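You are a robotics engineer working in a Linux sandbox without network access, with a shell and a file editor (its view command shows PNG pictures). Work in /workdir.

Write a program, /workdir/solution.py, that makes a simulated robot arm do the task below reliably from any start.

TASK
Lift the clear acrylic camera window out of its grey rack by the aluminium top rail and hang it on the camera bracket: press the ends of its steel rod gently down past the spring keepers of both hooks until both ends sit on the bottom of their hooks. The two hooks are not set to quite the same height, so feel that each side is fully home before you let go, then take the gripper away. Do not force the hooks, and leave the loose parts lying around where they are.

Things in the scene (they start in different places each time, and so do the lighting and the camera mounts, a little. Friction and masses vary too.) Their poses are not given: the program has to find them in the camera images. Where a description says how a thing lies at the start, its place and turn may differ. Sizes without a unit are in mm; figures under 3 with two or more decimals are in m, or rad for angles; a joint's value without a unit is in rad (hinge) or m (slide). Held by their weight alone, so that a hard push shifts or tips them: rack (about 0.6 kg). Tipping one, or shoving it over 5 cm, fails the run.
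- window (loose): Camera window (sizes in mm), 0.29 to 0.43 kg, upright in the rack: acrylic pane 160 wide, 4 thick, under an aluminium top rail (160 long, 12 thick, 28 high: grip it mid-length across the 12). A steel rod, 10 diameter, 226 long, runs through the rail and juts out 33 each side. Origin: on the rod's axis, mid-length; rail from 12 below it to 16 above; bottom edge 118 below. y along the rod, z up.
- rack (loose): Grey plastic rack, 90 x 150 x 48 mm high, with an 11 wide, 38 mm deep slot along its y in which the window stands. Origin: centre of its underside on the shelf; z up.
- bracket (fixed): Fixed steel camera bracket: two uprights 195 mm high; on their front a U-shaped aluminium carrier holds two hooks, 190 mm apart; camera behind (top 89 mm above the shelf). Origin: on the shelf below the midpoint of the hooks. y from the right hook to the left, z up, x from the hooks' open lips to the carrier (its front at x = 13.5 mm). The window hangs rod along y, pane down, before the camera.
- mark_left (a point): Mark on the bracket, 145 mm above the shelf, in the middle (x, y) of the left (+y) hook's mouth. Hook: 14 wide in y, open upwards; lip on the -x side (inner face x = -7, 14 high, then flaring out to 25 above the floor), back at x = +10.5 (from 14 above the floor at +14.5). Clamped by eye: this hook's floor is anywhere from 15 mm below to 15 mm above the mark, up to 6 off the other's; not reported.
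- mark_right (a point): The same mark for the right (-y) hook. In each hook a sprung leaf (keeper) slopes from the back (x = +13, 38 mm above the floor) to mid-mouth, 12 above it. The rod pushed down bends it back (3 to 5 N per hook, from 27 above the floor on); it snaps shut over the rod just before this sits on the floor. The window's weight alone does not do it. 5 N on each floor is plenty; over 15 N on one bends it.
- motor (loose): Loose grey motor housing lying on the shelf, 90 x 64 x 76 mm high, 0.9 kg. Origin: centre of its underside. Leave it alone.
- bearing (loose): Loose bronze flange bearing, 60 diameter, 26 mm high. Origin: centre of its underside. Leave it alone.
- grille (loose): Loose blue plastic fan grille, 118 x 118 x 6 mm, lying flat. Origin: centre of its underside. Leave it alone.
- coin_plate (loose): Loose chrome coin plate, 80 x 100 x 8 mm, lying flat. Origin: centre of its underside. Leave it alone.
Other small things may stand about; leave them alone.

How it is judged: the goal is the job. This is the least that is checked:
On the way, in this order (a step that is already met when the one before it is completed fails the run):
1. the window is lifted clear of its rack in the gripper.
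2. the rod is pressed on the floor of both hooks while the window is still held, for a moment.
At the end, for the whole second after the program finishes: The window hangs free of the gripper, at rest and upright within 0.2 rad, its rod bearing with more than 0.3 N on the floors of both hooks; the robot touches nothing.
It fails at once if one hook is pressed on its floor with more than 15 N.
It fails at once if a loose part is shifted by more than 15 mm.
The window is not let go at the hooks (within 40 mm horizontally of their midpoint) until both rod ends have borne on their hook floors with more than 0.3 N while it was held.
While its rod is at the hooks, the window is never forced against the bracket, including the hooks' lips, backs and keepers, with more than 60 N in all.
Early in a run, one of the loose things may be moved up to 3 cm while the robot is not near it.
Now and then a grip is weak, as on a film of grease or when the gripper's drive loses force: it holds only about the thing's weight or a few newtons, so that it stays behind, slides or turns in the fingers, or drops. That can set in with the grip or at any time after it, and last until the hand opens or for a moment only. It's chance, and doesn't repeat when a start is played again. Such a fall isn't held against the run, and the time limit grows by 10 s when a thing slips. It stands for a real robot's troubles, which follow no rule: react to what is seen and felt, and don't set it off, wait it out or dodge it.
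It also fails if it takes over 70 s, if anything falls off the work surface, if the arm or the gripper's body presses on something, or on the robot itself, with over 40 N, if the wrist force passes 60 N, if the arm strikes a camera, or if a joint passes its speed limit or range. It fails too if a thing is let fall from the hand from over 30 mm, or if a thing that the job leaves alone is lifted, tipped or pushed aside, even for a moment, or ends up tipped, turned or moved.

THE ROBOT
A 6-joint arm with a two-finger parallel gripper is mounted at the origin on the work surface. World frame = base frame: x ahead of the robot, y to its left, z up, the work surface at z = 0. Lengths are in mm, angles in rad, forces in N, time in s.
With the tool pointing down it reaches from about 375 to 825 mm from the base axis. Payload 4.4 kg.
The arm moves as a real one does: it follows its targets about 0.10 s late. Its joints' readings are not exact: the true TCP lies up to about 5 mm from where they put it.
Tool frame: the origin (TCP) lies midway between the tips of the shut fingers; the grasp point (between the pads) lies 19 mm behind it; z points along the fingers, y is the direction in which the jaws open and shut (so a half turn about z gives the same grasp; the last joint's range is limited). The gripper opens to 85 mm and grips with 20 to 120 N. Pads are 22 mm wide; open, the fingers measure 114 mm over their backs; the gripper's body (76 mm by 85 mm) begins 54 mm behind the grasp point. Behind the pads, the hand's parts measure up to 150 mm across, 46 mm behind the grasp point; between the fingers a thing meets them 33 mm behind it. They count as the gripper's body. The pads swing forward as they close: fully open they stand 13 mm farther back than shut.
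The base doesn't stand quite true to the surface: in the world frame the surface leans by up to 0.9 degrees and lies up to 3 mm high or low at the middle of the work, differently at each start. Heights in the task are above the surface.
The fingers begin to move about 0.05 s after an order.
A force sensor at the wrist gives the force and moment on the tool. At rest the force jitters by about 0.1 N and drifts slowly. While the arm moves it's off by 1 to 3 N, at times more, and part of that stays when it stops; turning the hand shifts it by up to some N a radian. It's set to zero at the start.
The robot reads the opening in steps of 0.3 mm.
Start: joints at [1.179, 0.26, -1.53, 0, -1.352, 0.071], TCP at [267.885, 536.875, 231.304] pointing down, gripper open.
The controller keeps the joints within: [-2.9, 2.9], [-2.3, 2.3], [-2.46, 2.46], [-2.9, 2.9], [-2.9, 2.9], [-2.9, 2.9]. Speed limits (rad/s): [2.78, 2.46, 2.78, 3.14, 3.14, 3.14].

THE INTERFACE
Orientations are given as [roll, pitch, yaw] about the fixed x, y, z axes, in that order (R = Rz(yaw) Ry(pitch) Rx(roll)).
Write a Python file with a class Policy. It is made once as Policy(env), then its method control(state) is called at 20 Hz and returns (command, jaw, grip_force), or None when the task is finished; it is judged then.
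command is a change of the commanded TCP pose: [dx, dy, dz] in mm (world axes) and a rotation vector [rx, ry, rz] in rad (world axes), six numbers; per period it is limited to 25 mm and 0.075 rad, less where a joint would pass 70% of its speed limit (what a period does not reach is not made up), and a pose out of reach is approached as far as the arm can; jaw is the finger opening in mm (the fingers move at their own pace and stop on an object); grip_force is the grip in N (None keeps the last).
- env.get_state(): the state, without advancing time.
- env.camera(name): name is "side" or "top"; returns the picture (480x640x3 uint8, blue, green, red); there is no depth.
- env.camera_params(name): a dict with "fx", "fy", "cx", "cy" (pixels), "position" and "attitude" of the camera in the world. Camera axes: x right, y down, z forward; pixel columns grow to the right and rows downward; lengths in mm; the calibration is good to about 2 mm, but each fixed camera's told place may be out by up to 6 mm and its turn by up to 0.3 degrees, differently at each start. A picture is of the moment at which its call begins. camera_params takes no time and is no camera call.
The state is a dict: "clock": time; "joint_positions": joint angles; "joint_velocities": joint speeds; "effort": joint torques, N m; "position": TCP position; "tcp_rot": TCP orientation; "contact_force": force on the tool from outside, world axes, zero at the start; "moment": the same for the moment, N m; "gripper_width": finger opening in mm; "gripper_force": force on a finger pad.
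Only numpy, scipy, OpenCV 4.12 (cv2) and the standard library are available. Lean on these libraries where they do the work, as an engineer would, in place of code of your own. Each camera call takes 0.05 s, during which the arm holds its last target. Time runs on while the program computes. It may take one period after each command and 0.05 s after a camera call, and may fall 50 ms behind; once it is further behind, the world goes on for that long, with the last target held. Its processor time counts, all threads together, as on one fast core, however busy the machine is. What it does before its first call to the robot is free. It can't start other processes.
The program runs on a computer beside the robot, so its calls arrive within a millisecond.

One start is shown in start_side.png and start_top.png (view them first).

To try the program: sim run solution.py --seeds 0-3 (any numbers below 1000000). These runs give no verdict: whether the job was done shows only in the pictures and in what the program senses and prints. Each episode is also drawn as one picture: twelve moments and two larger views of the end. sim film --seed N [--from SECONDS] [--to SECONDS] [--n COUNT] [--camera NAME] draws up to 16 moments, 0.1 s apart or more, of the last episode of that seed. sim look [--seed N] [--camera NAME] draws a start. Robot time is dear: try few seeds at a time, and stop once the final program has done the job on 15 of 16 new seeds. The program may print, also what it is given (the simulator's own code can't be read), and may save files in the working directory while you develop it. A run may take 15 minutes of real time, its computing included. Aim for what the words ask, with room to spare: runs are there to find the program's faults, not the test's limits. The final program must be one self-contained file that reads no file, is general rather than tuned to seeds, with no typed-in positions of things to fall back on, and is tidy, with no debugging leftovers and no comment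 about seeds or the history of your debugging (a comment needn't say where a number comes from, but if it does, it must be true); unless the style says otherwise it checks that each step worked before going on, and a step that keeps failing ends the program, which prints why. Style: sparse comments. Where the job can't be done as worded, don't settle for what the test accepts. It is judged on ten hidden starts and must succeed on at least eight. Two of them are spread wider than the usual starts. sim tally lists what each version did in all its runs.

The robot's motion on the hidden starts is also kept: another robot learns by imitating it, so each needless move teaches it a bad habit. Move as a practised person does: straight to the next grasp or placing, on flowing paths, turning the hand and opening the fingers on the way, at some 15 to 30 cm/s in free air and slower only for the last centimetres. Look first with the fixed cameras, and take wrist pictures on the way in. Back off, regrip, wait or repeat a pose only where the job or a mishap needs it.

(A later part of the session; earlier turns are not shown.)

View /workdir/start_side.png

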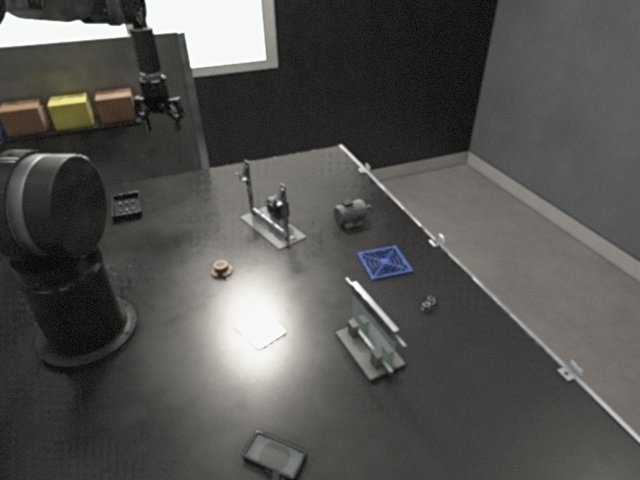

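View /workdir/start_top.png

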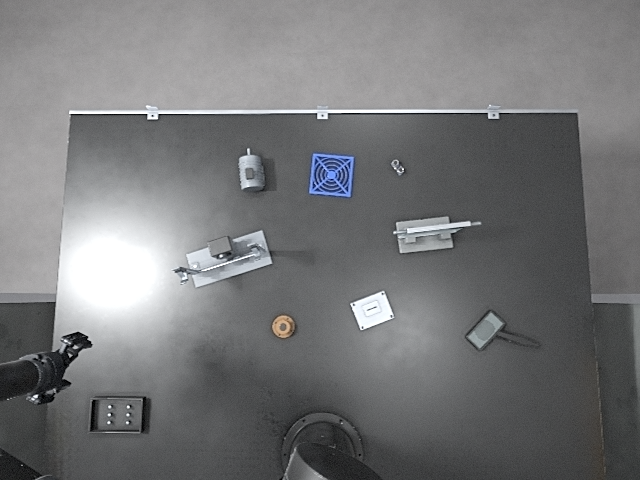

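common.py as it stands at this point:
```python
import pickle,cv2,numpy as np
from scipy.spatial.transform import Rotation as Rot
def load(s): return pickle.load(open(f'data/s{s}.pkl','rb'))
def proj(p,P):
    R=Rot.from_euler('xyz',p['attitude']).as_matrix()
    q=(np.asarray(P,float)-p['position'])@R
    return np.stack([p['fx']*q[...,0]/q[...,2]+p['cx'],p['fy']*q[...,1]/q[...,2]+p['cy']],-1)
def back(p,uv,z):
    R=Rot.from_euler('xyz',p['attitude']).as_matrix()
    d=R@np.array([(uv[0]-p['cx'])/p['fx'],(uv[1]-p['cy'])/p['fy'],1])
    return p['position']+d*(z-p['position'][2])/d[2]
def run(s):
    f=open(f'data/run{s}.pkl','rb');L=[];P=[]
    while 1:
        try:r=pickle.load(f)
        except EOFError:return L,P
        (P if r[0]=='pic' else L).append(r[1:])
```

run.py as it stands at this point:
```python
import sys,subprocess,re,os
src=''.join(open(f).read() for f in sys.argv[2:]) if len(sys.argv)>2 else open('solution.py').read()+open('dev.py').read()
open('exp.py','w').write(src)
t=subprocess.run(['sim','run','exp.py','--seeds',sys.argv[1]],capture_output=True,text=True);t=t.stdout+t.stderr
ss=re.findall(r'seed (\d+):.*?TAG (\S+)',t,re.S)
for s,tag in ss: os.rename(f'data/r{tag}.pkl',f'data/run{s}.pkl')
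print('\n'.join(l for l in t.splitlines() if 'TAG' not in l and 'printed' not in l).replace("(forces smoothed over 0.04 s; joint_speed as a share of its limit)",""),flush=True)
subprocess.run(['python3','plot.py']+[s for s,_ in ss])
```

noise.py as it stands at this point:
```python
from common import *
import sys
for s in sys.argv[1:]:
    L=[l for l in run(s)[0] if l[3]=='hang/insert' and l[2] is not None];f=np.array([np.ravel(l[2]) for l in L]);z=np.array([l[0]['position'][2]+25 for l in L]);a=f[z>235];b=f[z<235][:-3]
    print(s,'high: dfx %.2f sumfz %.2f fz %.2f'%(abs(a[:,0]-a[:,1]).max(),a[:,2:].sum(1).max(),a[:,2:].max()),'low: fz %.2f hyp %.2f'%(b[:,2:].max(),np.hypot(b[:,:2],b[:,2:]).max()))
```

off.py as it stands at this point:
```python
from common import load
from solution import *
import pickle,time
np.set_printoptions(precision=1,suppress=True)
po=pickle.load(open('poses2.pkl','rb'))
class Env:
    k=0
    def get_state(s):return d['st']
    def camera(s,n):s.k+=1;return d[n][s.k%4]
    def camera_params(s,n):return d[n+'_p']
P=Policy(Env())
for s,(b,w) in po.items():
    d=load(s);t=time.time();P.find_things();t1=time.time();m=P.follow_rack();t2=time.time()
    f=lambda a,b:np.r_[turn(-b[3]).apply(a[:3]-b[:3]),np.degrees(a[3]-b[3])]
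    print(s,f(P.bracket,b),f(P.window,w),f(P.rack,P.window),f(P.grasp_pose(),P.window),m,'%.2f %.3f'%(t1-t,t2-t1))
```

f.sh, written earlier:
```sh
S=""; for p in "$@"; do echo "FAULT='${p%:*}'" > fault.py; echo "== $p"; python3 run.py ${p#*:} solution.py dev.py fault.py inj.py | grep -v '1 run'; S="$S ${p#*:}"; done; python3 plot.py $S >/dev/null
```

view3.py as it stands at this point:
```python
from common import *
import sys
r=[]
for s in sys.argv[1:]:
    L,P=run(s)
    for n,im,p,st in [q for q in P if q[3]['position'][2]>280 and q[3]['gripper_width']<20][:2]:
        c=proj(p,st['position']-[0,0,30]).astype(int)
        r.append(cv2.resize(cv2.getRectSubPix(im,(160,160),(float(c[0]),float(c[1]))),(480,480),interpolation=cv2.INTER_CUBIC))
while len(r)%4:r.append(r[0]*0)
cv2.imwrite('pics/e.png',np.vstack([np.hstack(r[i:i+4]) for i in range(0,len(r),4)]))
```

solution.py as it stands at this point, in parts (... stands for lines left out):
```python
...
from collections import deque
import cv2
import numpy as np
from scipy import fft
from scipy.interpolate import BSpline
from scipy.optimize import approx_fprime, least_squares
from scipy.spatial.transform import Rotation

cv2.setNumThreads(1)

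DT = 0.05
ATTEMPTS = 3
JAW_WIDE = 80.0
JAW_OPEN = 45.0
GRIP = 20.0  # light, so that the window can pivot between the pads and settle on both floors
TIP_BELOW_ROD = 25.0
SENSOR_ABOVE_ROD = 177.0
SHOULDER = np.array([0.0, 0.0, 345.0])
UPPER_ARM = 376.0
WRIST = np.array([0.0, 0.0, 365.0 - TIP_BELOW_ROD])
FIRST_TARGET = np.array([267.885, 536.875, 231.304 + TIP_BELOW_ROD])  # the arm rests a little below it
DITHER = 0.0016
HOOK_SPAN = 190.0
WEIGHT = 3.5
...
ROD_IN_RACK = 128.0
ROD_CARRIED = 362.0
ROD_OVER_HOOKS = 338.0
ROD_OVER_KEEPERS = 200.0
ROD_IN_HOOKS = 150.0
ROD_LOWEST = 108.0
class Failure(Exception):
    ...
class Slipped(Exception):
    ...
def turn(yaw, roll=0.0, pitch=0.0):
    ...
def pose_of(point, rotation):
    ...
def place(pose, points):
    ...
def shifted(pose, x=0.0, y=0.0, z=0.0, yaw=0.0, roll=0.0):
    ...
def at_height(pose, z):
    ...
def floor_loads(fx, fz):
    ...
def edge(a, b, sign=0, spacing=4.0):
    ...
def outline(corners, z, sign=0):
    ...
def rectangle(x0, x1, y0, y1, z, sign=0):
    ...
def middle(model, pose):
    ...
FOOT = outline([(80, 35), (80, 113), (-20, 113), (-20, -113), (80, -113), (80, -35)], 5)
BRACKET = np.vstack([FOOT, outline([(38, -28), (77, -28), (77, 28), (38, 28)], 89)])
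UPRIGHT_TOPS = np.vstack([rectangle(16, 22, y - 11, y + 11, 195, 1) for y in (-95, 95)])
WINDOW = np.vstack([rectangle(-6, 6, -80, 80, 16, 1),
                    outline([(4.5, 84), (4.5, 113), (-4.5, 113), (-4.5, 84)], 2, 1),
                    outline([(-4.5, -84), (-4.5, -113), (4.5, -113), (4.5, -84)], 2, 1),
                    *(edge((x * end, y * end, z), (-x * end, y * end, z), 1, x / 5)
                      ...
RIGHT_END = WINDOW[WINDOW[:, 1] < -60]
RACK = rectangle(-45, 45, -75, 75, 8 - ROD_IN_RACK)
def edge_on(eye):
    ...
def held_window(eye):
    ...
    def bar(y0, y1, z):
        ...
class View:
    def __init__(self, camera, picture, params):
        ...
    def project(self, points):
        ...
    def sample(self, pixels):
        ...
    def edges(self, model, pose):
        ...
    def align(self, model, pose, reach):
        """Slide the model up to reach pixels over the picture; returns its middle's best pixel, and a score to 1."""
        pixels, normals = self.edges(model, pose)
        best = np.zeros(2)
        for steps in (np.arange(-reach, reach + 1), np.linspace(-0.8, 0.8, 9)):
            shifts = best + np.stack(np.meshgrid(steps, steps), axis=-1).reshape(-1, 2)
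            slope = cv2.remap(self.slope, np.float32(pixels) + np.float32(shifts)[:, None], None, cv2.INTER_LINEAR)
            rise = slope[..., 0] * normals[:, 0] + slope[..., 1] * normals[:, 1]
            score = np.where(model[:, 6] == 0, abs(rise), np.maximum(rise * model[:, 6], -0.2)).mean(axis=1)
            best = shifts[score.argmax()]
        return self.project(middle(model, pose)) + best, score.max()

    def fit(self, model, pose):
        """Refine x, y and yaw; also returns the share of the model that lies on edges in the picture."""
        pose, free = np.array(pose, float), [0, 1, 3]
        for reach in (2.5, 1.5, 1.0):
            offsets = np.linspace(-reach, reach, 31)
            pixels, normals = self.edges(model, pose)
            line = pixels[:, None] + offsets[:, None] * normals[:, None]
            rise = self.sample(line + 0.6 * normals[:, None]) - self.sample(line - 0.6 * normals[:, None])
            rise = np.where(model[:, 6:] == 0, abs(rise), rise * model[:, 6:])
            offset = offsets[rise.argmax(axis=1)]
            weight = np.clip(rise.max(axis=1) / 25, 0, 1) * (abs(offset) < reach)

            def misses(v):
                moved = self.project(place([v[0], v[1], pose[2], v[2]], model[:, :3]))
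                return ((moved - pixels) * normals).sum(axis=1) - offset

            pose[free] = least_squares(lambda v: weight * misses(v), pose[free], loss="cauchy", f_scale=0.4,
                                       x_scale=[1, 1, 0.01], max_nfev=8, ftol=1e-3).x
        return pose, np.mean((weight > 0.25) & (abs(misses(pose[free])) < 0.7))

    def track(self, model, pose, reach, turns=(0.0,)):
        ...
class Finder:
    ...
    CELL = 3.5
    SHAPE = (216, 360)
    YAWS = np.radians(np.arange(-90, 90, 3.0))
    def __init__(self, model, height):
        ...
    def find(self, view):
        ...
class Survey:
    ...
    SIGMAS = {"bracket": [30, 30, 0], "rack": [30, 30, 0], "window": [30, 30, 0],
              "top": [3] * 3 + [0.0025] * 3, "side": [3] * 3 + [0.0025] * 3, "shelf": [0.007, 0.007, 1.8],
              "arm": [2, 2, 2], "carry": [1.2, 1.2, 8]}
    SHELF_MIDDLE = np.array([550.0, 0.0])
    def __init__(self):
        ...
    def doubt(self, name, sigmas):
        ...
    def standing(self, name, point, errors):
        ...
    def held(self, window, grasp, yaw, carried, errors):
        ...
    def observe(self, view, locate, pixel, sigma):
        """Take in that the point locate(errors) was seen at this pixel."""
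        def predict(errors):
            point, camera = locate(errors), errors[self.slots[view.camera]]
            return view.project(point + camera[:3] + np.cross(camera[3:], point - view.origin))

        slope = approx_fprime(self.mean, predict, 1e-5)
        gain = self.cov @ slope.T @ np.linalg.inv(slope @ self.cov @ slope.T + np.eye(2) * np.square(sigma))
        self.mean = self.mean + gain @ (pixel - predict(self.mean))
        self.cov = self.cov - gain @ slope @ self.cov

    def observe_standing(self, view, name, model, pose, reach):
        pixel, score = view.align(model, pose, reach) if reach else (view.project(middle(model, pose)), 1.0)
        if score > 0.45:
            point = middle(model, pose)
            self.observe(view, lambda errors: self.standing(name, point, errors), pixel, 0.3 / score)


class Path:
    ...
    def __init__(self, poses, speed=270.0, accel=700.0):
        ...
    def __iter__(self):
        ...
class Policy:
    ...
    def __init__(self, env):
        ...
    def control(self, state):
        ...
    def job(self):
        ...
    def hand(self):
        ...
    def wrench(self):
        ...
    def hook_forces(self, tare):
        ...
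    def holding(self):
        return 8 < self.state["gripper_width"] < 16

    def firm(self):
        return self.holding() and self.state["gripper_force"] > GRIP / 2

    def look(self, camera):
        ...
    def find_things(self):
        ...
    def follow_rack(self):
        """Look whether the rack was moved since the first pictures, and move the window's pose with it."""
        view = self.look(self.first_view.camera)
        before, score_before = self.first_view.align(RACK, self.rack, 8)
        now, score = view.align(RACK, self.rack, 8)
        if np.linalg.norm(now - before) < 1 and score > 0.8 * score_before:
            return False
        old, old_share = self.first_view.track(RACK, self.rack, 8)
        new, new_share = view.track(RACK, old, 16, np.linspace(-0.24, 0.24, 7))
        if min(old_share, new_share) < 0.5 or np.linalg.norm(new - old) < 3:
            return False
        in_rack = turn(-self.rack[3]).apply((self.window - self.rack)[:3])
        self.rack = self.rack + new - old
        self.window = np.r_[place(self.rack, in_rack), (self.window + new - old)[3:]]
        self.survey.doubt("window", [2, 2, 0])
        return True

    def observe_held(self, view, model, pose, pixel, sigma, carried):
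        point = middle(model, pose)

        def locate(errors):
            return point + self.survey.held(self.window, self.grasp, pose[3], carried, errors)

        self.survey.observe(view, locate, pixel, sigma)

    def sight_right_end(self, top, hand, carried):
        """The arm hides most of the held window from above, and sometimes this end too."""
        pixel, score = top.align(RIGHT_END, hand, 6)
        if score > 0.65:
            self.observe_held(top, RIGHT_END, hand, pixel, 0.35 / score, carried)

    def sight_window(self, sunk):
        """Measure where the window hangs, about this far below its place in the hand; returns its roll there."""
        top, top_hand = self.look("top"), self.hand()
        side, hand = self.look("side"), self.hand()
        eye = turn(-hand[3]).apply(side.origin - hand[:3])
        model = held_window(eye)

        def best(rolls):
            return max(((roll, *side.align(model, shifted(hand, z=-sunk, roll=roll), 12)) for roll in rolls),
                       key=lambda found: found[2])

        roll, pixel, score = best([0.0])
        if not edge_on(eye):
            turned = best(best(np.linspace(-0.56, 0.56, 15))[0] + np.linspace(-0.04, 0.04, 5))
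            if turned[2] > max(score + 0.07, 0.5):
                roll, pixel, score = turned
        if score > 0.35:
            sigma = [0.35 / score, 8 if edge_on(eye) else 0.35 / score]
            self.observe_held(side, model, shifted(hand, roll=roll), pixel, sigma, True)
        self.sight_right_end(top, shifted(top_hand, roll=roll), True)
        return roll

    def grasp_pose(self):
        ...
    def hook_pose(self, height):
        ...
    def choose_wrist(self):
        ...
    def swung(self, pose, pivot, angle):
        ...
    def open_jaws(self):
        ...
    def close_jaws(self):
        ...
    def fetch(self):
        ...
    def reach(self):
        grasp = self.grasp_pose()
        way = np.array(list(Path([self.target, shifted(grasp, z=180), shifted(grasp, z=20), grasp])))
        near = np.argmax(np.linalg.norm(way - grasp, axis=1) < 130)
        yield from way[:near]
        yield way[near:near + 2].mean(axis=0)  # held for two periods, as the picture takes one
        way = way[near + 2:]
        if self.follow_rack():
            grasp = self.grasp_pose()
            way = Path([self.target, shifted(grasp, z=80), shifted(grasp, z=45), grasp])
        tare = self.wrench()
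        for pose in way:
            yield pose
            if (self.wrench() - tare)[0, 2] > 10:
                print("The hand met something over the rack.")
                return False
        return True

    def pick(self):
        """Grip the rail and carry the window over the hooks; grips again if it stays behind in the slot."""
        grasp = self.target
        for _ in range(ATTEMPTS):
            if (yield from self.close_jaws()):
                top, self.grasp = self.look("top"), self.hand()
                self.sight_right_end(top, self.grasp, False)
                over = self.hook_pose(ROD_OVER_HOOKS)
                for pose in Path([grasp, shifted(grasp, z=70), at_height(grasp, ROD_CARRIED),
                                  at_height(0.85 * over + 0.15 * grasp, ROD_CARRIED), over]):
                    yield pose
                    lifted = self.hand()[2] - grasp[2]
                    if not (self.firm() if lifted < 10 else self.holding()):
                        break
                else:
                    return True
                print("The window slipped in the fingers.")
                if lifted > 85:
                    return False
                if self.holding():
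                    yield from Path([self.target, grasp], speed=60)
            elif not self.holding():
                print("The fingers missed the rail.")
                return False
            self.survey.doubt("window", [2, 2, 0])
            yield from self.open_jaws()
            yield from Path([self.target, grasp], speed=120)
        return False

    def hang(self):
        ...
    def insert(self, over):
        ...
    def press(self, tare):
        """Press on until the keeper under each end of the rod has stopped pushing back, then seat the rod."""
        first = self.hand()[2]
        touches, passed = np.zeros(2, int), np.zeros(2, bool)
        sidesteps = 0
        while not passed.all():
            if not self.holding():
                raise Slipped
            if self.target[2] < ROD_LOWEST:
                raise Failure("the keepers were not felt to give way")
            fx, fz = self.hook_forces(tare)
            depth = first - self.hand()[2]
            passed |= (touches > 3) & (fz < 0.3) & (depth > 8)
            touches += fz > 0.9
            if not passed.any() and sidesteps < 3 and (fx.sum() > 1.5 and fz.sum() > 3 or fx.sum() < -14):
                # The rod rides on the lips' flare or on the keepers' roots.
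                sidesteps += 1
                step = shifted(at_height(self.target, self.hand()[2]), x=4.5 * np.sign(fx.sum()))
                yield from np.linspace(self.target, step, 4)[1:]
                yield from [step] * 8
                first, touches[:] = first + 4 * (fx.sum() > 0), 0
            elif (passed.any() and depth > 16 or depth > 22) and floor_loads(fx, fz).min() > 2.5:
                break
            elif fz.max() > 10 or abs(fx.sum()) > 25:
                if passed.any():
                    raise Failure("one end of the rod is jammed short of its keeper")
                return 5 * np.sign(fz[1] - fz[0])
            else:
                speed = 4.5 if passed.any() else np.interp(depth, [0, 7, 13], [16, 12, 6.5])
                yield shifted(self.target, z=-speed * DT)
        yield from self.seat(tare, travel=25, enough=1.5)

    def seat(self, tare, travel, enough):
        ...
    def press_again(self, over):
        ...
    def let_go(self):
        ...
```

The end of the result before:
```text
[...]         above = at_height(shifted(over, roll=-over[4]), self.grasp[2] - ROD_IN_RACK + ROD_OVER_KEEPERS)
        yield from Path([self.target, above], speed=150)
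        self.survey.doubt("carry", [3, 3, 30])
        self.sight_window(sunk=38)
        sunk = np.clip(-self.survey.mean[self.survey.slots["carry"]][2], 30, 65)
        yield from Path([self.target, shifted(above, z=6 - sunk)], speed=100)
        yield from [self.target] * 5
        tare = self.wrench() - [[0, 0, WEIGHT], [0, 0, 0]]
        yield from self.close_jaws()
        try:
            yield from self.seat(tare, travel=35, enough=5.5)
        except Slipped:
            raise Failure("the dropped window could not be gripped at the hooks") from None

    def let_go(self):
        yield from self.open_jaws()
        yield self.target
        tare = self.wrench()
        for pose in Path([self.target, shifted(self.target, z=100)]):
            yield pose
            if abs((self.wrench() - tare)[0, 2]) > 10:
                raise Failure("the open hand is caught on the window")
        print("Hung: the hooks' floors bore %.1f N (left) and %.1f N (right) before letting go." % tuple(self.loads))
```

```bash
cd /workdir; python3 - <<'E'
t=open('solution.py').read()
def R(a,b):
    global t
    assert t.count(a)==1,a
    t=t.replace(a,b)
R('return 8 < self.state["gripper_width"] < 16','return self.state["gripper_width"] > 8')
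R('return self.holding() and self.state','return self.holding() and self.state["gripper_width"] < 16 and self.state')
R('''        for pose in way:
''','''        for pose in way:
            if pose[2] < grasp[2] + 25:
                self.jaw = JAW_OPEN
''')
R("JAW_OPEN = 45.0","JAW_OPEN = 40.0")
open('solution.py','w').write(t)
from common import run
from solution import *
for s in '300 301 302 303 304 305 306 307 15 1 9'.split():
    L,P=run(s);w=L[-1][5];a=View(*P[1][:3]);b=View(*P[-1][:3]);p,q=a.track(RACK,w,8);p2,q2=b.track(RACK,p,6);print(s,'rack shift %.1f'%np.linalg.norm((p2-p)[:2]),round(q2,2),end='; ')
E
echo; sim run solution.py --seeds 1000-1007 | sed 's/(forces.*limit)//' | grep -v printed
```

```text
300 rack shift 6.3 0.84; 301 rack shift 10.4 0.6; 302 rack shift 4.6 0.53; 303 rack shift 10.9 0.47; 304 rack shift 1.4 0.58; 305 rack shift 6.9 0.57; 306 rack shift 7.3 0.88; 307 rack shift 1.2 0.81; 15 rack shift 5.5 0.87; 1 rack shift 7.9 0.88; 9 rack shift 4.9 0.86; 
seed 1000: ran (15.88 s, 0.23 s of it while the program computed)
  peaks : {'wrist_N': 9.9, 'joint_speed': 0.29}
    Hung: the hooks' floors bore 2.8 N (left) and 6.6 N (right) before letting go.
seed 1001: ran (17.14 s, 0.29 s of it while the program computed)
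  peaks : {'wrist_N': 8.58, 'joint_speed': 0.27}
    Hung: the hooks' floors bore 7.9 N (left) and 3.9 N (right) before letting go.
seed 1002: ran (16.27 s, 0.22 s of it while the program computed)
  peaks : {'wrist_N': 10.93, 'joint_speed': 0.19}
    Hung: the hooks' floors bore 7.2 N (left) and 3.2 N (right) before letting go.
seed 1003: ran (19.33 s, 0.38 s of it while the program computed)
  peaks : {'wrist_N': 33.39, 'joint_speed': 0.25}
    The window caught on the bracket.
    The window caught on the bracket.
    Hung: the hooks' floors bore 3.1 N (left) and 4.9 N (right) before letting go.
seed 1004: ran (17.56 s, 0.21 s of it while the program computed)
  peaks : {'wrist_N': 11.71, 'joint_speed': 0.25}
    Hung: the hooks' floors bore 3.3 N (left) and 3.3 N (right) before letting go.
seed 1005: ran (16.52 s, 0.28 s of it while the program computed)
  peaks : {'wrist_N': 9.6, 'joint_speed': 0.29}
    Hung: the hooks' floors bore 3.9 N (left) and 8.9 N (right) before letting go.
seed 1006: ran (16.59 s, 0.29 s of it while the program computed)
  peaks : {'wrist_N': 9.52, 'joint_speed': 0.19}
    Hung: the hooks' floors bore 6.2 N (left) and 2.7 N (right) before letting go.
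seed 1007: ran (15.38 s, 0.23 s of it while the program computed)
  peaks : {'wrist_N': 7.81, 'joint_speed': 0.18}
    Hung: the hooks' floors bore 3.7 N (left) and 7.3 N (right) before letting go.
seed 1000 drawn, picture: /workdir/pics/film_132_1000.png
seed 1001 drawn, picture: /workdir/pics/film_132_1001.png
seed 1002 drawn, picture: /workdir/pics/film_132_1002.png
seed 1003 drawn, picture: /workdir/pics/film_132_1003.png
seed 1004 drawn, picture: /workdir/pics/film_132_1004.png
seed 1005 drawn, picture: /workdir/pics/film_132_1005.png
seed 1006 drawn, picture: /workdir/pics/film_132_1006.png
seed 1007 drawn, picture: /workdir/pics/film_132_1007.png
8 run
```

```bash
cd /workdir; sim film --seed 1003 --from 4 --to 11.5 --n 16 --camera side; python3 run.py 1003; python3 noise.py 1003; cat > lat.py <<'E'
from common import run
from solution import *
import sys
np.set_printoptions(precision=1,suppress=True,linewidth=200)
for s in sys.argv[1:]:
    L,P=run(s);w=L[-1][5];R=turn(-w[3]);a=View(*P[1][:3]);b=View(*P[-1][:3]);p,q=a.track(RACK,w,8);p2,q2=b.track(RACK,p,6);print(s,'rack',R.apply((p2-p)[:3]))
    i=next(i for i,l in enumerate(L) if l[0]['gripper_width']<13);K=L[i-2:i+16]
    d=np.array([R.apply(l[0]['position']-L[i][0]['position']) for l in K]);F=np.array([R.apply(l[0]['contact_force']-K[0][0]['contact_force']) for l in K]);print(' x',d[:,0]);print(' z',d[:,2]);print(' Fx',F[:,0]);print(' Fz',F[:,2])
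E
python3 lat.py 300 301 306 1 1003
```

```text
picture: /workdir/pics/part_0_1003.png
seed 1003: ran (19.64 s, 0.14 s of it while the program computed)
  peaks : {'wrist_N': 36.74, 'joint_speed': 0.25}
    RACK MOVED [ 6.18 33.79  0.   -0.08  0.    0.  ]
    The window caught on the bracket.
    The window caught on the bracket.
     | side1 0.57 r0.00 [-18.5  14.6   8.7] | side1 0.55 r0.00 [-0.7  1.  -0.7] | side1 0.64 r-0.14 [-0.2  0.1 -3.4]
    Hung: the hooks' floors bore 4.9 N (left) and 4.9 N (right) before letting go.
    after: spread [12.8  4.6  0. ] score 0.25
seed 1003 drawn, picture: /workdir/pics/film_133_1003.png
1 run
1003 t 14.5-16.7 peak [25.9 15.3] final fx,fz [2.6 0.1 4.8 5. ] z 161.6 grip 21
1003 high: dfx 0.30 sumfz 1.32 fz 1.76 low: fz 1.67 hyp 1.71
300 rack [-6.2 -1.1  0. ]
 x [ 0.2  0.1  0.  -0.  -0.  -0.1 -0.6 -3.2 -5.7 -6.4 -6.  -5.5 -4.7 -3.8 -3.  -2.4 -2.1 -2. ]
 z [ -0.   -0.    0.    0.    0.    0.    0.5   2.1   6.3  13.7  23.8  36.1  50.   64.8  79.7  94.4 108.5 122.3]
 Fx [ 0.  -0.  -2.2  0.5  0.4  0.6  1.6  3.9 -1.6 -0.1 -0.3  0.1  0.3  0.1 -0.6  0.   0.1 -1.5]
 Fz [ 0.   0.3  4.1  4.   3.9  1.6 -3.6 -4.5 -4.2 -3.8 -3.3 -3.9 -2.6 -1.9 -2.2 -1.6 -2.2 -2.5]
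301 rack [-10.3  -1.2   0. ]
 x [-0.2 -0.1  0.   0.   0.1  0.1 -0.3 -3.  -6.5 -8.1 -7.9 -7.2 -6.2 -5.1 -4.1 -3.5 -3.2 -3.1]
 z [ -0.   -0.    0.    0.    0.    0.    0.7   2.6   6.6  13.7  23.8  36.3  50.4  65.4  80.4  95.1 109.3 123. ]
 Fx [ 0.  -0.2 -0.5  0.6  0.5  0.5  2.8  3.2  0.8 -0.3 -1.4  0.7  1.7  1.3  0.1  0.3 -0.8 -0.6]
 Fz [ 0.  -0.1  1.5  2.   2.4 -2.6 -4.4 -4.8 -4.8 -5.  -4.2 -4.7 -3.  -4.  -2.2 -4.2 -3.5 -1.8]
306 rack [-7.2 -1.1  0. ]
 x [-0.1 -0.1  0.   0.  -0.  -0.1 -0.3 -2.8 -5.7 -7.5 -7.3 -6.5 -5.5 -4.5 -3.7 -3.2 -2.9 -2.9]
 z [ -0.   -0.    0.   -0.   -0.   -0.    0.6   2.4   6.2  13.3  23.6  36.3  50.6  65.7  80.8  95.5 109.7 123.4]
 Fx [ 0.   0.   2.   0.6 -0.7 -0.1  1.9  1.3 -1.2 -1.6 -0.9  0.1  0.3 -0.6 -0.7  0.5  1.1  0.4]
 Fz [ 0.   0.1  5.6  5.3  2.1 -1.9 -1.2 -1.2 -5.9 -6.8 -5.9 -4.1 -4.4 -3.9 -4.1 -2.6 -4.4 -4.7]
1 rack [-7.9  1.   0. ]
 x [-0.1 -0.1  0.   0.   0.  -0.  -0.1 -2.4 -5.5 -7.3 -7.2 -6.4 -5.4 -4.4 -3.6 -3.  -2.7 -2.5]
 z [ -0.   -0.    0.   -0.    0.    0.    0.5   2.2   5.8  12.8  23.   35.9  50.4  65.9  81.6  96.9 111.8 126. ]
 Fx [ 0.   0.1  1.9  0.5  0.5  0.7  2.1  5.2 -1.  -1.4 -0.6  0.4 -0.3  0.6 -0.1  0.1  1.4  0.9]
 Fz [ 0.  -0.   3.1  5.6  5.6  2.8 -4.  -5.9 -5.8 -8.  -6.1 -4.2 -4.4 -3.1 -3.3 -3.9 -3.6 -2.5]
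1003 rack [-9.1 -6.4  0. ]
 x [-0.  -0.   0.  -0.   0.  -0.  -0.5 -3.5 -7.  -8.5 -8.2 -7.5 -6.5 -5.4 -4.4 -3.7 -3.3 -3.2]
 z [ -0.   -0.    0.   -0.   -0.    0.    0.6   2.4   6.4  13.6  23.7  36.   50.   64.9  79.9  94.5 108.7 122.5]
 Fx [ 0.   0.  -3.9  0.1  0.1 -0.1  1.7  3.1  0.4  0.9 -1.1 -1.  -0.2  1.1  0.4  0.9 -0.6 -1.1]
 Fz [ 0.  -0.   3.8 -1.6 -1.7 -2.6 -3.9 -5.6 -5.8 -5.4 -5.3 -3.5 -3.4 -2.8 -3.6 -2.6 -2.8 -4. ]
```

```bash
cd /workdir; cat > dbg.py <<'E'
from common import run
from solution import *
import sys
np.set_printoptions(precision=2,suppress=True)
L,P=run(sys.argv[1]);b=L[-1][4];w=L[0][5];r=[];print(b,w)
V=[View(*q[:3]) for q in P];T,S=V[:2];rack,q=T.track(RACK,w,5);print(T.fit(BRACKET,b),q)
for m,p in((FOOT,b),(RACK,rack)): px,q=S.align(m,p,8);print(px-S.project(middle(m,p)),q)
px,q=T.align(UPRIGHT_TOPS,b,2);print(px-T.project(middle(UPRIGHT_TOPS,b)),q)
for i in(0,1,4,5,9,-1):
    v=V[i];c=np.rint(v.project(b[:3]+[0,0,130]));im=cv2.resize(cv2.getRectSubPix(P[i][1],(201,201),tuple(c)),(603,603),interpolation=cv2.INTER_CUBIC)
    for u in v.edges(FOOT,b)[0]: cv2.circle(im,tuple(np.rint((u-c+100.5)*3-.5).astype(int)),0,(0,0,255),-1)
    r.append(im)
cv2.imwrite('pics/e.png',np.vstack([np.hstack(r[:3]),np.hstack(r[3:])]))
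E
python3 dbg.py 1003
```

View /workdir/pics/e.png

View /workdir/pics/plot.png

```text
[631.08 302.11   0.     0.52   0.     0.  ] [ 463.25 -187.64  128.     -0.14    0.      0.  ]
(array([631.09, 302.  ,   0.  ,   0.52,   0.  ,   0.  ]), np.float64(0.8636363636363636)) 0.9576271186440678
[-1.8 -0.2] 0.7101723316974847
[ 7.4 -0.2] 0.33089985928713717
[ 0.4 -0.6] 0.40456800795290293
```

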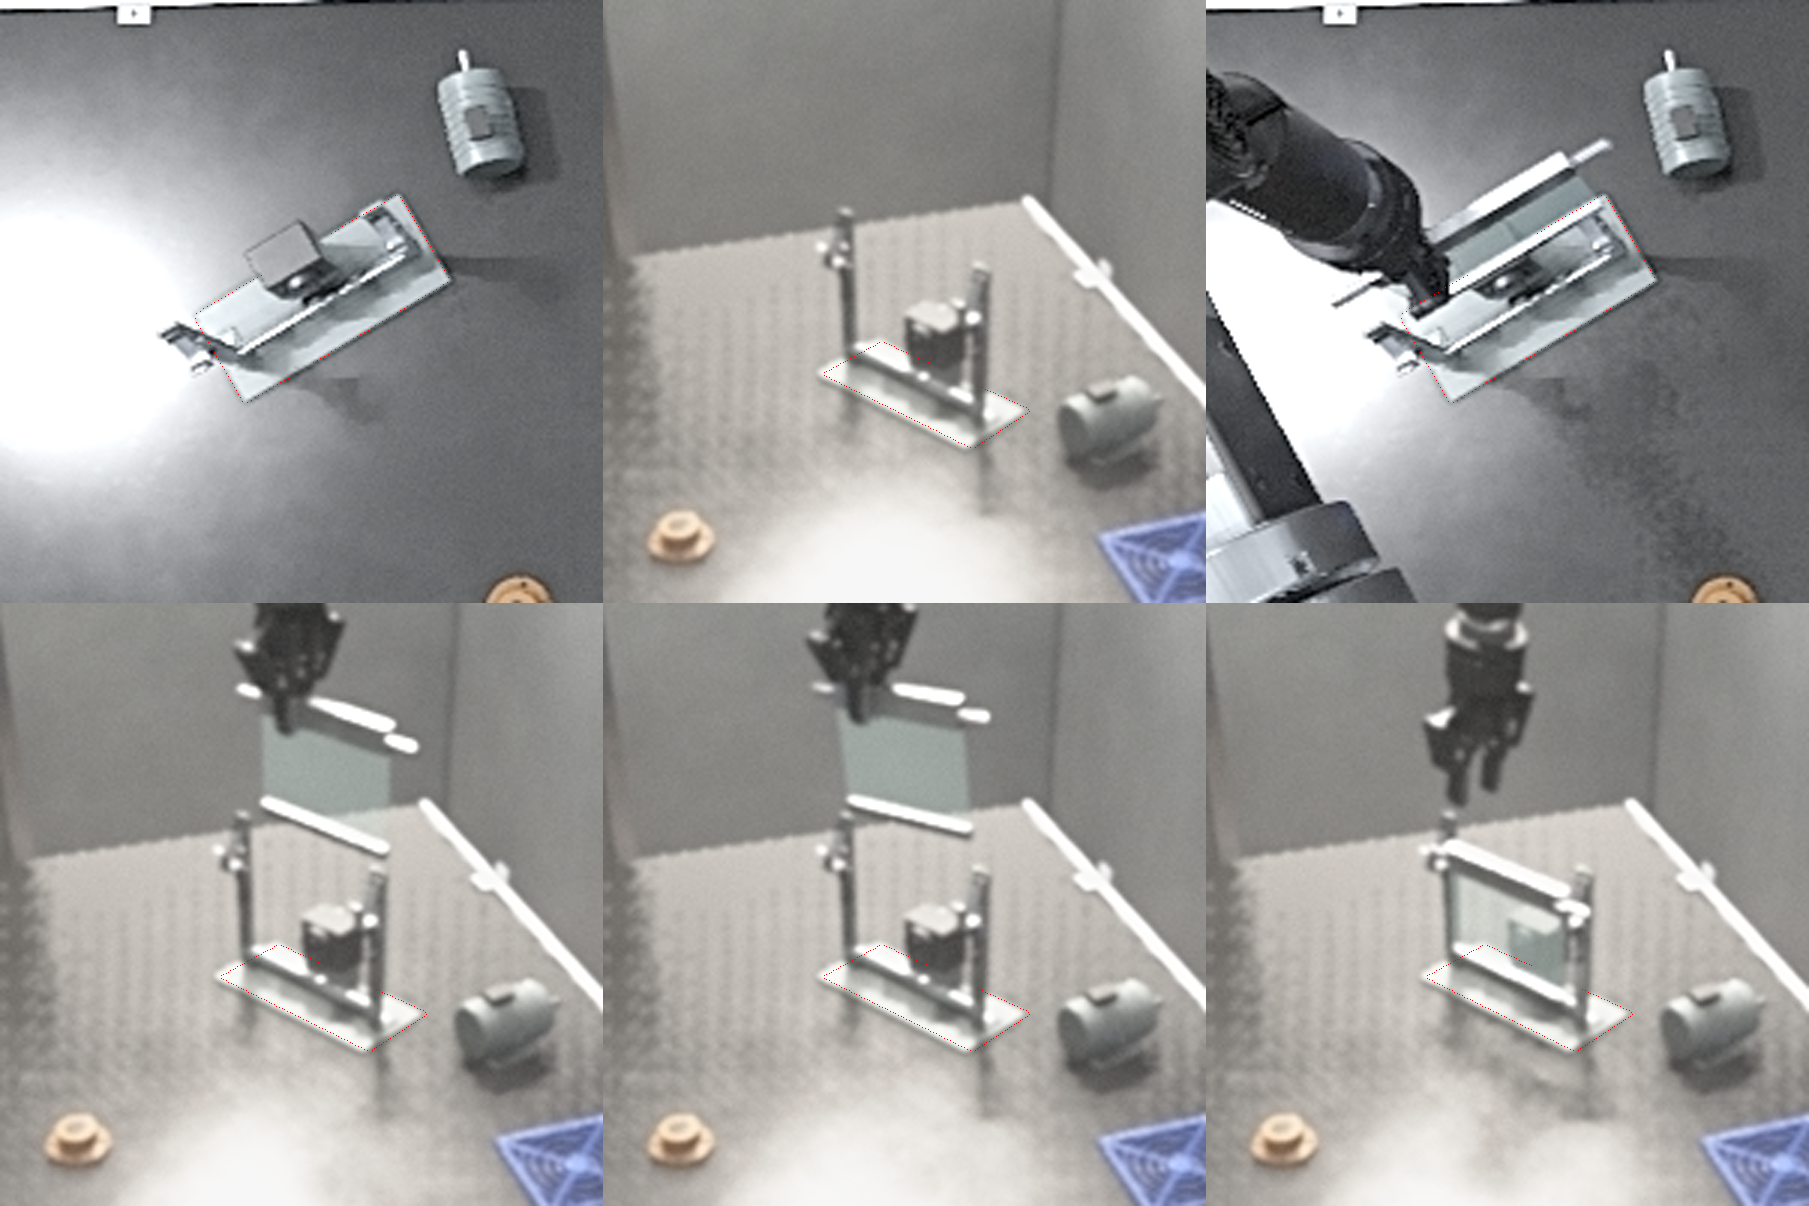

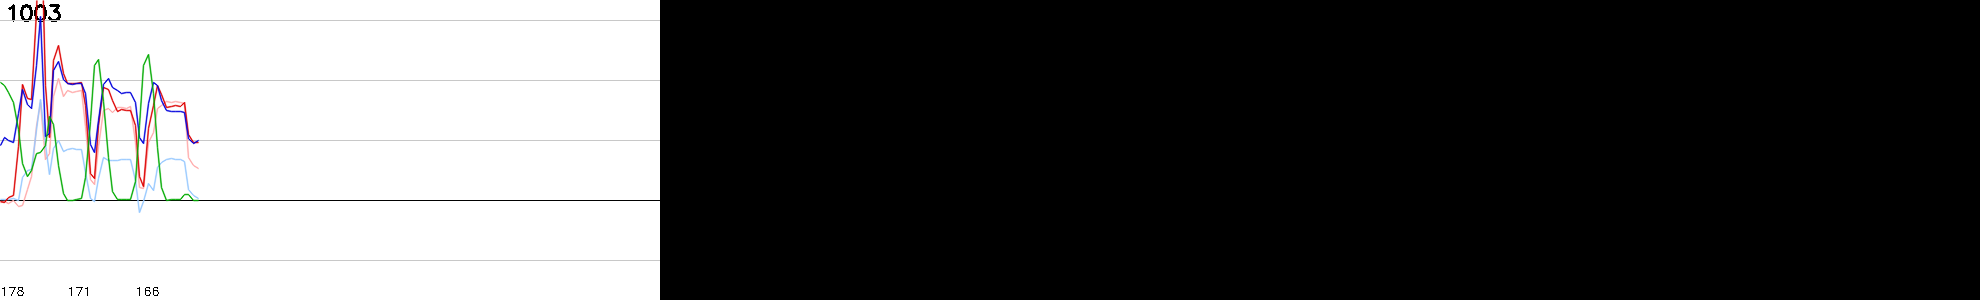

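```bash
cd /workdir; python3 - <<'E'
t=open('solution.py').read()
def R(a,b):
    global t
    assert t.count(a)==1,a
    t=t.replace(a,b)
R('''        if min(old_share, new_share) < 0.5 or np.linalg.norm(new - old) < 3:''','''        if old_share < 0.5 or new_share < max(0.75 * old_share, view.share(RACK, old) + 0.25):''')
R('''    def fit(self, model, pose):
        """Refine x, y and yaw; also returns the share of the model that lies on edges in the picture."""
''','''    def nearest_edges(self, model, pose, reach):
        """Offsets along the model's normals to the strongest edges within reach, and weights for them."""
        offsets = np.linspace(-reach, reach, 31)
        pixels, normals = self.edges(model, pose)
        line = pixels[:, None] + offsets[:, None] * normals[:, None]
        rise = self.sample(line + 0.6 * normals[:, None]) - self.sample(line - 0.6 * normals[:, None])
        rise = np.where(model[:, 6:] == 0, abs(rise), rise * model[:, 6:])
        offset = offsets[rise.argmax(axis=1)]
        return offset, np.clip(rise.max(axis=1) / 25, 0, 1) * (abs(offset) < reach)

    def share(self, model, pose):
        """How much of the model lies on edges in the picture."""
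        offset, weight = self.nearest_edges(model, pose, 1.0)
        return np.mean((weight > 0.25) & (abs(offset) < 0.7))

    def fit(self, model, pose):
''')
a=t.index("            offsets = np.linspace(-reach, reach, 31)\n            pixels");z=t.index("\n            def misses")
t=t[:a]+'''            pixels, normals = self.edges(model, pose)
            offset, weight = self.nearest_edges(model, pose, reach)
'''+t[z:]
R("np.mean((weight > 0.25) & (abs(misses(pose[free])) < 0.7))","self.share(model, pose)")
R("was seen at this pixel.","was seen at this pixel, unless that is too unlikely.")
a=t.index("        gain = self.cov @");z=t.index("\n    def observe_standing")
t=t[:a]+'''        miss = pixel - predict(self.mean)
        trust = np.linalg.inv(slope @ self.cov @ slope.T + np.eye(2) * np.square(sigma))
        if miss @ trust @ miss > 16:
            return False
        gain = self.cov @ slope.T @ trust
        self.mean, self.cov = self.mean + gain @ miss, self.cov - gain @ slope @ self.cov
        return True
'''+t[z:]
R("        self.survey.observe(view, locate, pixel, sigma)","        return self.survey.observe(view, locate, pixel, sigma)")
R('''        pixel, score = top.align(RIGHT_END, hand, 6)''','''        offset = self.survey.held(self.window, self.grasp, hand[3], carried, self.survey.mean)
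        pixel, score = top.align(RIGHT_END, np.r_[hand[:3] + offset, hand[3:]], 6)''')
R('''            sigma = [0.35 / score, 8 if edge_on(eye) else 0.35 / score]
            self.observe_held(side, model, shifted(hand, roll=roll), pixel, sigma, True)
''','''            sigma = [0.35 / score, 8 if edge_on(eye) else 0.35 / score]
            sighting = side, model, shifted(hand, roll=roll), pixel, sigma, True
            if not self.observe_held(*sighting) and score > 0.5:
                self.survey.doubt("window", [20, 20, 10])
                self.observe_held(*sighting)
''')
R('self.survey.doubt("window", [2, 2, 0])\n        return True','self.survey.doubt("window", [3, 3, 0])\n        return True')
R('''                for pose in Path([grasp, shifted(grasp, z=70), at_height(grasp, ROD_CARRIED),''','''                out = grasp + np.r_[6 * grasp[:2] / np.hypot(*grasp[:2]), np.zeros(4)]  # the wrist lags inwards
                for pose in Path([grasp, shifted(out, z=8), shifted(out, z=70), at_height(grasp, ROD_CARRIED),''')
R('''            if not passed.any() and sidesteps < 3 and (fx.sum() > 1.5 and fz.sum() > 3 or fx.sum() < -14):
                # The rod rides on the lips' flare or on the keepers' roots.
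''','''            on_lips, on_keeper_roots = fx.sum() > 1.5 and fz.sum() > 3, fx.sum() < -14
            if not passed.any() and (on_lips or on_keeper_roots):
                if sidesteps == 4:
                    return 0.0
''')
R("self.hand()[2]), x=4.5 * np.sign(fx.sum()))","self.hand()[2] + 2 * on_lips), x=4.5 * np.sign(fx.sum()))")
R("first + 4 * (fx.sum() > 0), 0","first + 4 * on_lips, 0")
R("and floor_loads(fx, fz).min() > 2.5:","and fz.min() > 2.5 and abs(fx).max() < 1.5:")
open('solution.py','w').write(t)
E
cat > mv.py <<'E'
from common import run,load
from solution import *
import pickle
np.set_printoptions(precision=1,suppress=True)
class Env:
    def get_state(s):return None
    def camera(s,n):return s.im[n]
    def camera_params(s,n):return s.p[n]
E=Env();P=Policy(E);rng=np.random.default_rng(0)
for s in '1003 300 301 302 303 304 305 306 307 1 4 5 6 7 8 9 10 11 12 14 15 16 28'.split():
    L,Q=run(s);E.p={q[0]:q[2] for q in Q[:2]};out=[]
    for k in range(5):
        E.im={q[0]:q[1] for q in Q[:2]};P.find_things();w=P.window.copy();v=P.first_view;im=Q[2][1]
        if Q[2][0]!=v.camera: out='other camera';break
        a=k*np.pi/2+w[3];d=np.r_[np.cos(a),np.sin(a),0]*(rng.uniform(10,30) if k else 0)
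        X=place(P.rack,[[x,y,-120] for x in(-80,80) for y in(-80,80)]);H=cv2.getPerspectiveTransform(np.float32(v.project(X)),np.float32(v.project(X+d)))
        E.im[v.camera]=cv2.warpPerspective(im,H,(640,480),flags=cv2.INTER_CUBIC);m=P.follow_rack();out.append('%d:%.1f'%(m,np.linalg.norm((P.window-w)[:3]-d)))
    print(s,v.camera,out)
E
python3 mv.py; python3 off.py | grep -c False
```

```text
1003 top ['0:0.0', '1:20.3', '0:15.4', '0:10.8', '0:10.3']
300 side ['0:0.0', '1:0.5', '1:0.6', '0:22.1', '1:0.4']
301 side ['0:0.0', '0:20.9', '1:0.3', '0:26.3', '1:0.9']
302 side ['0:0.0', '0:27.1', '1:0.4', '0:24.6', '1:0.4']
303 side ['0:0.0', '0:27.3', '1:0.2', '0:16.0', '1:0.5']
304 side ['0:0.0', '0:10.6', '1:0.2', '0:23.4', '1:0.2']
305 side ['0:0.0', '0:22.3', '1:0.4', '0:29.9', '1:0.3']
306 side ['0:0.0', '0:23.7', '1:0.3', '0:23.8', '1:0.4']
307 side ['0:0.0', '0:12.7', '1:0.2', '0:20.5', '1:0.3']
1 side ['0:0.0', '0:19.7', '1:0.7', '1:0.7', '1:0.6']
4 side ['0:0.0', '0:21.4', '1:0.2', '1:0.2', '1:0.0']
5 side ['0:0.0', '0:17.8', '1:1.6', '0:14.5', '1:1.4']
6 side ['0:0.0', '0:11.7', '1:0.8', '0:25.7', '0:14.8']
7 side ['0:0.0', '0:27.5', '1:0.4', '0:16.7', '1:0.3']
8 side ['0:0.0', '0:19.0', '1:0.4', '0:14.6', '1:0.4']
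9 side ['0:0.0', '0:18.1', '1:1.0', '0:11.8', '1:0.1']
10 side ['0:0.0', '0:16.0', '1:0.6', '0:14.0', '1:0.5']
11 side ['0:0.0', '1:0.4', '1:0.3', '0:22.6', '1:0.3']
12 side ['0:0.0', '0:18.8', '1:0.4', '0:20.0', '1:0.1']
14 side ['0:0.0', '0:22.4', '1:0.3', '0:29.0', '1:0.1']
15 side ['0:0.0', '0:25.2', '1:0.3', '0:20.6', '1:0.1']
16 side ['0:0.0', '0:18.3', '1:0.1', '0:24.2', '1:0.3']
28 side ['0:0.0', '0:12.3', '1:0.2', '1:0.3', '1:0.3']
47
```

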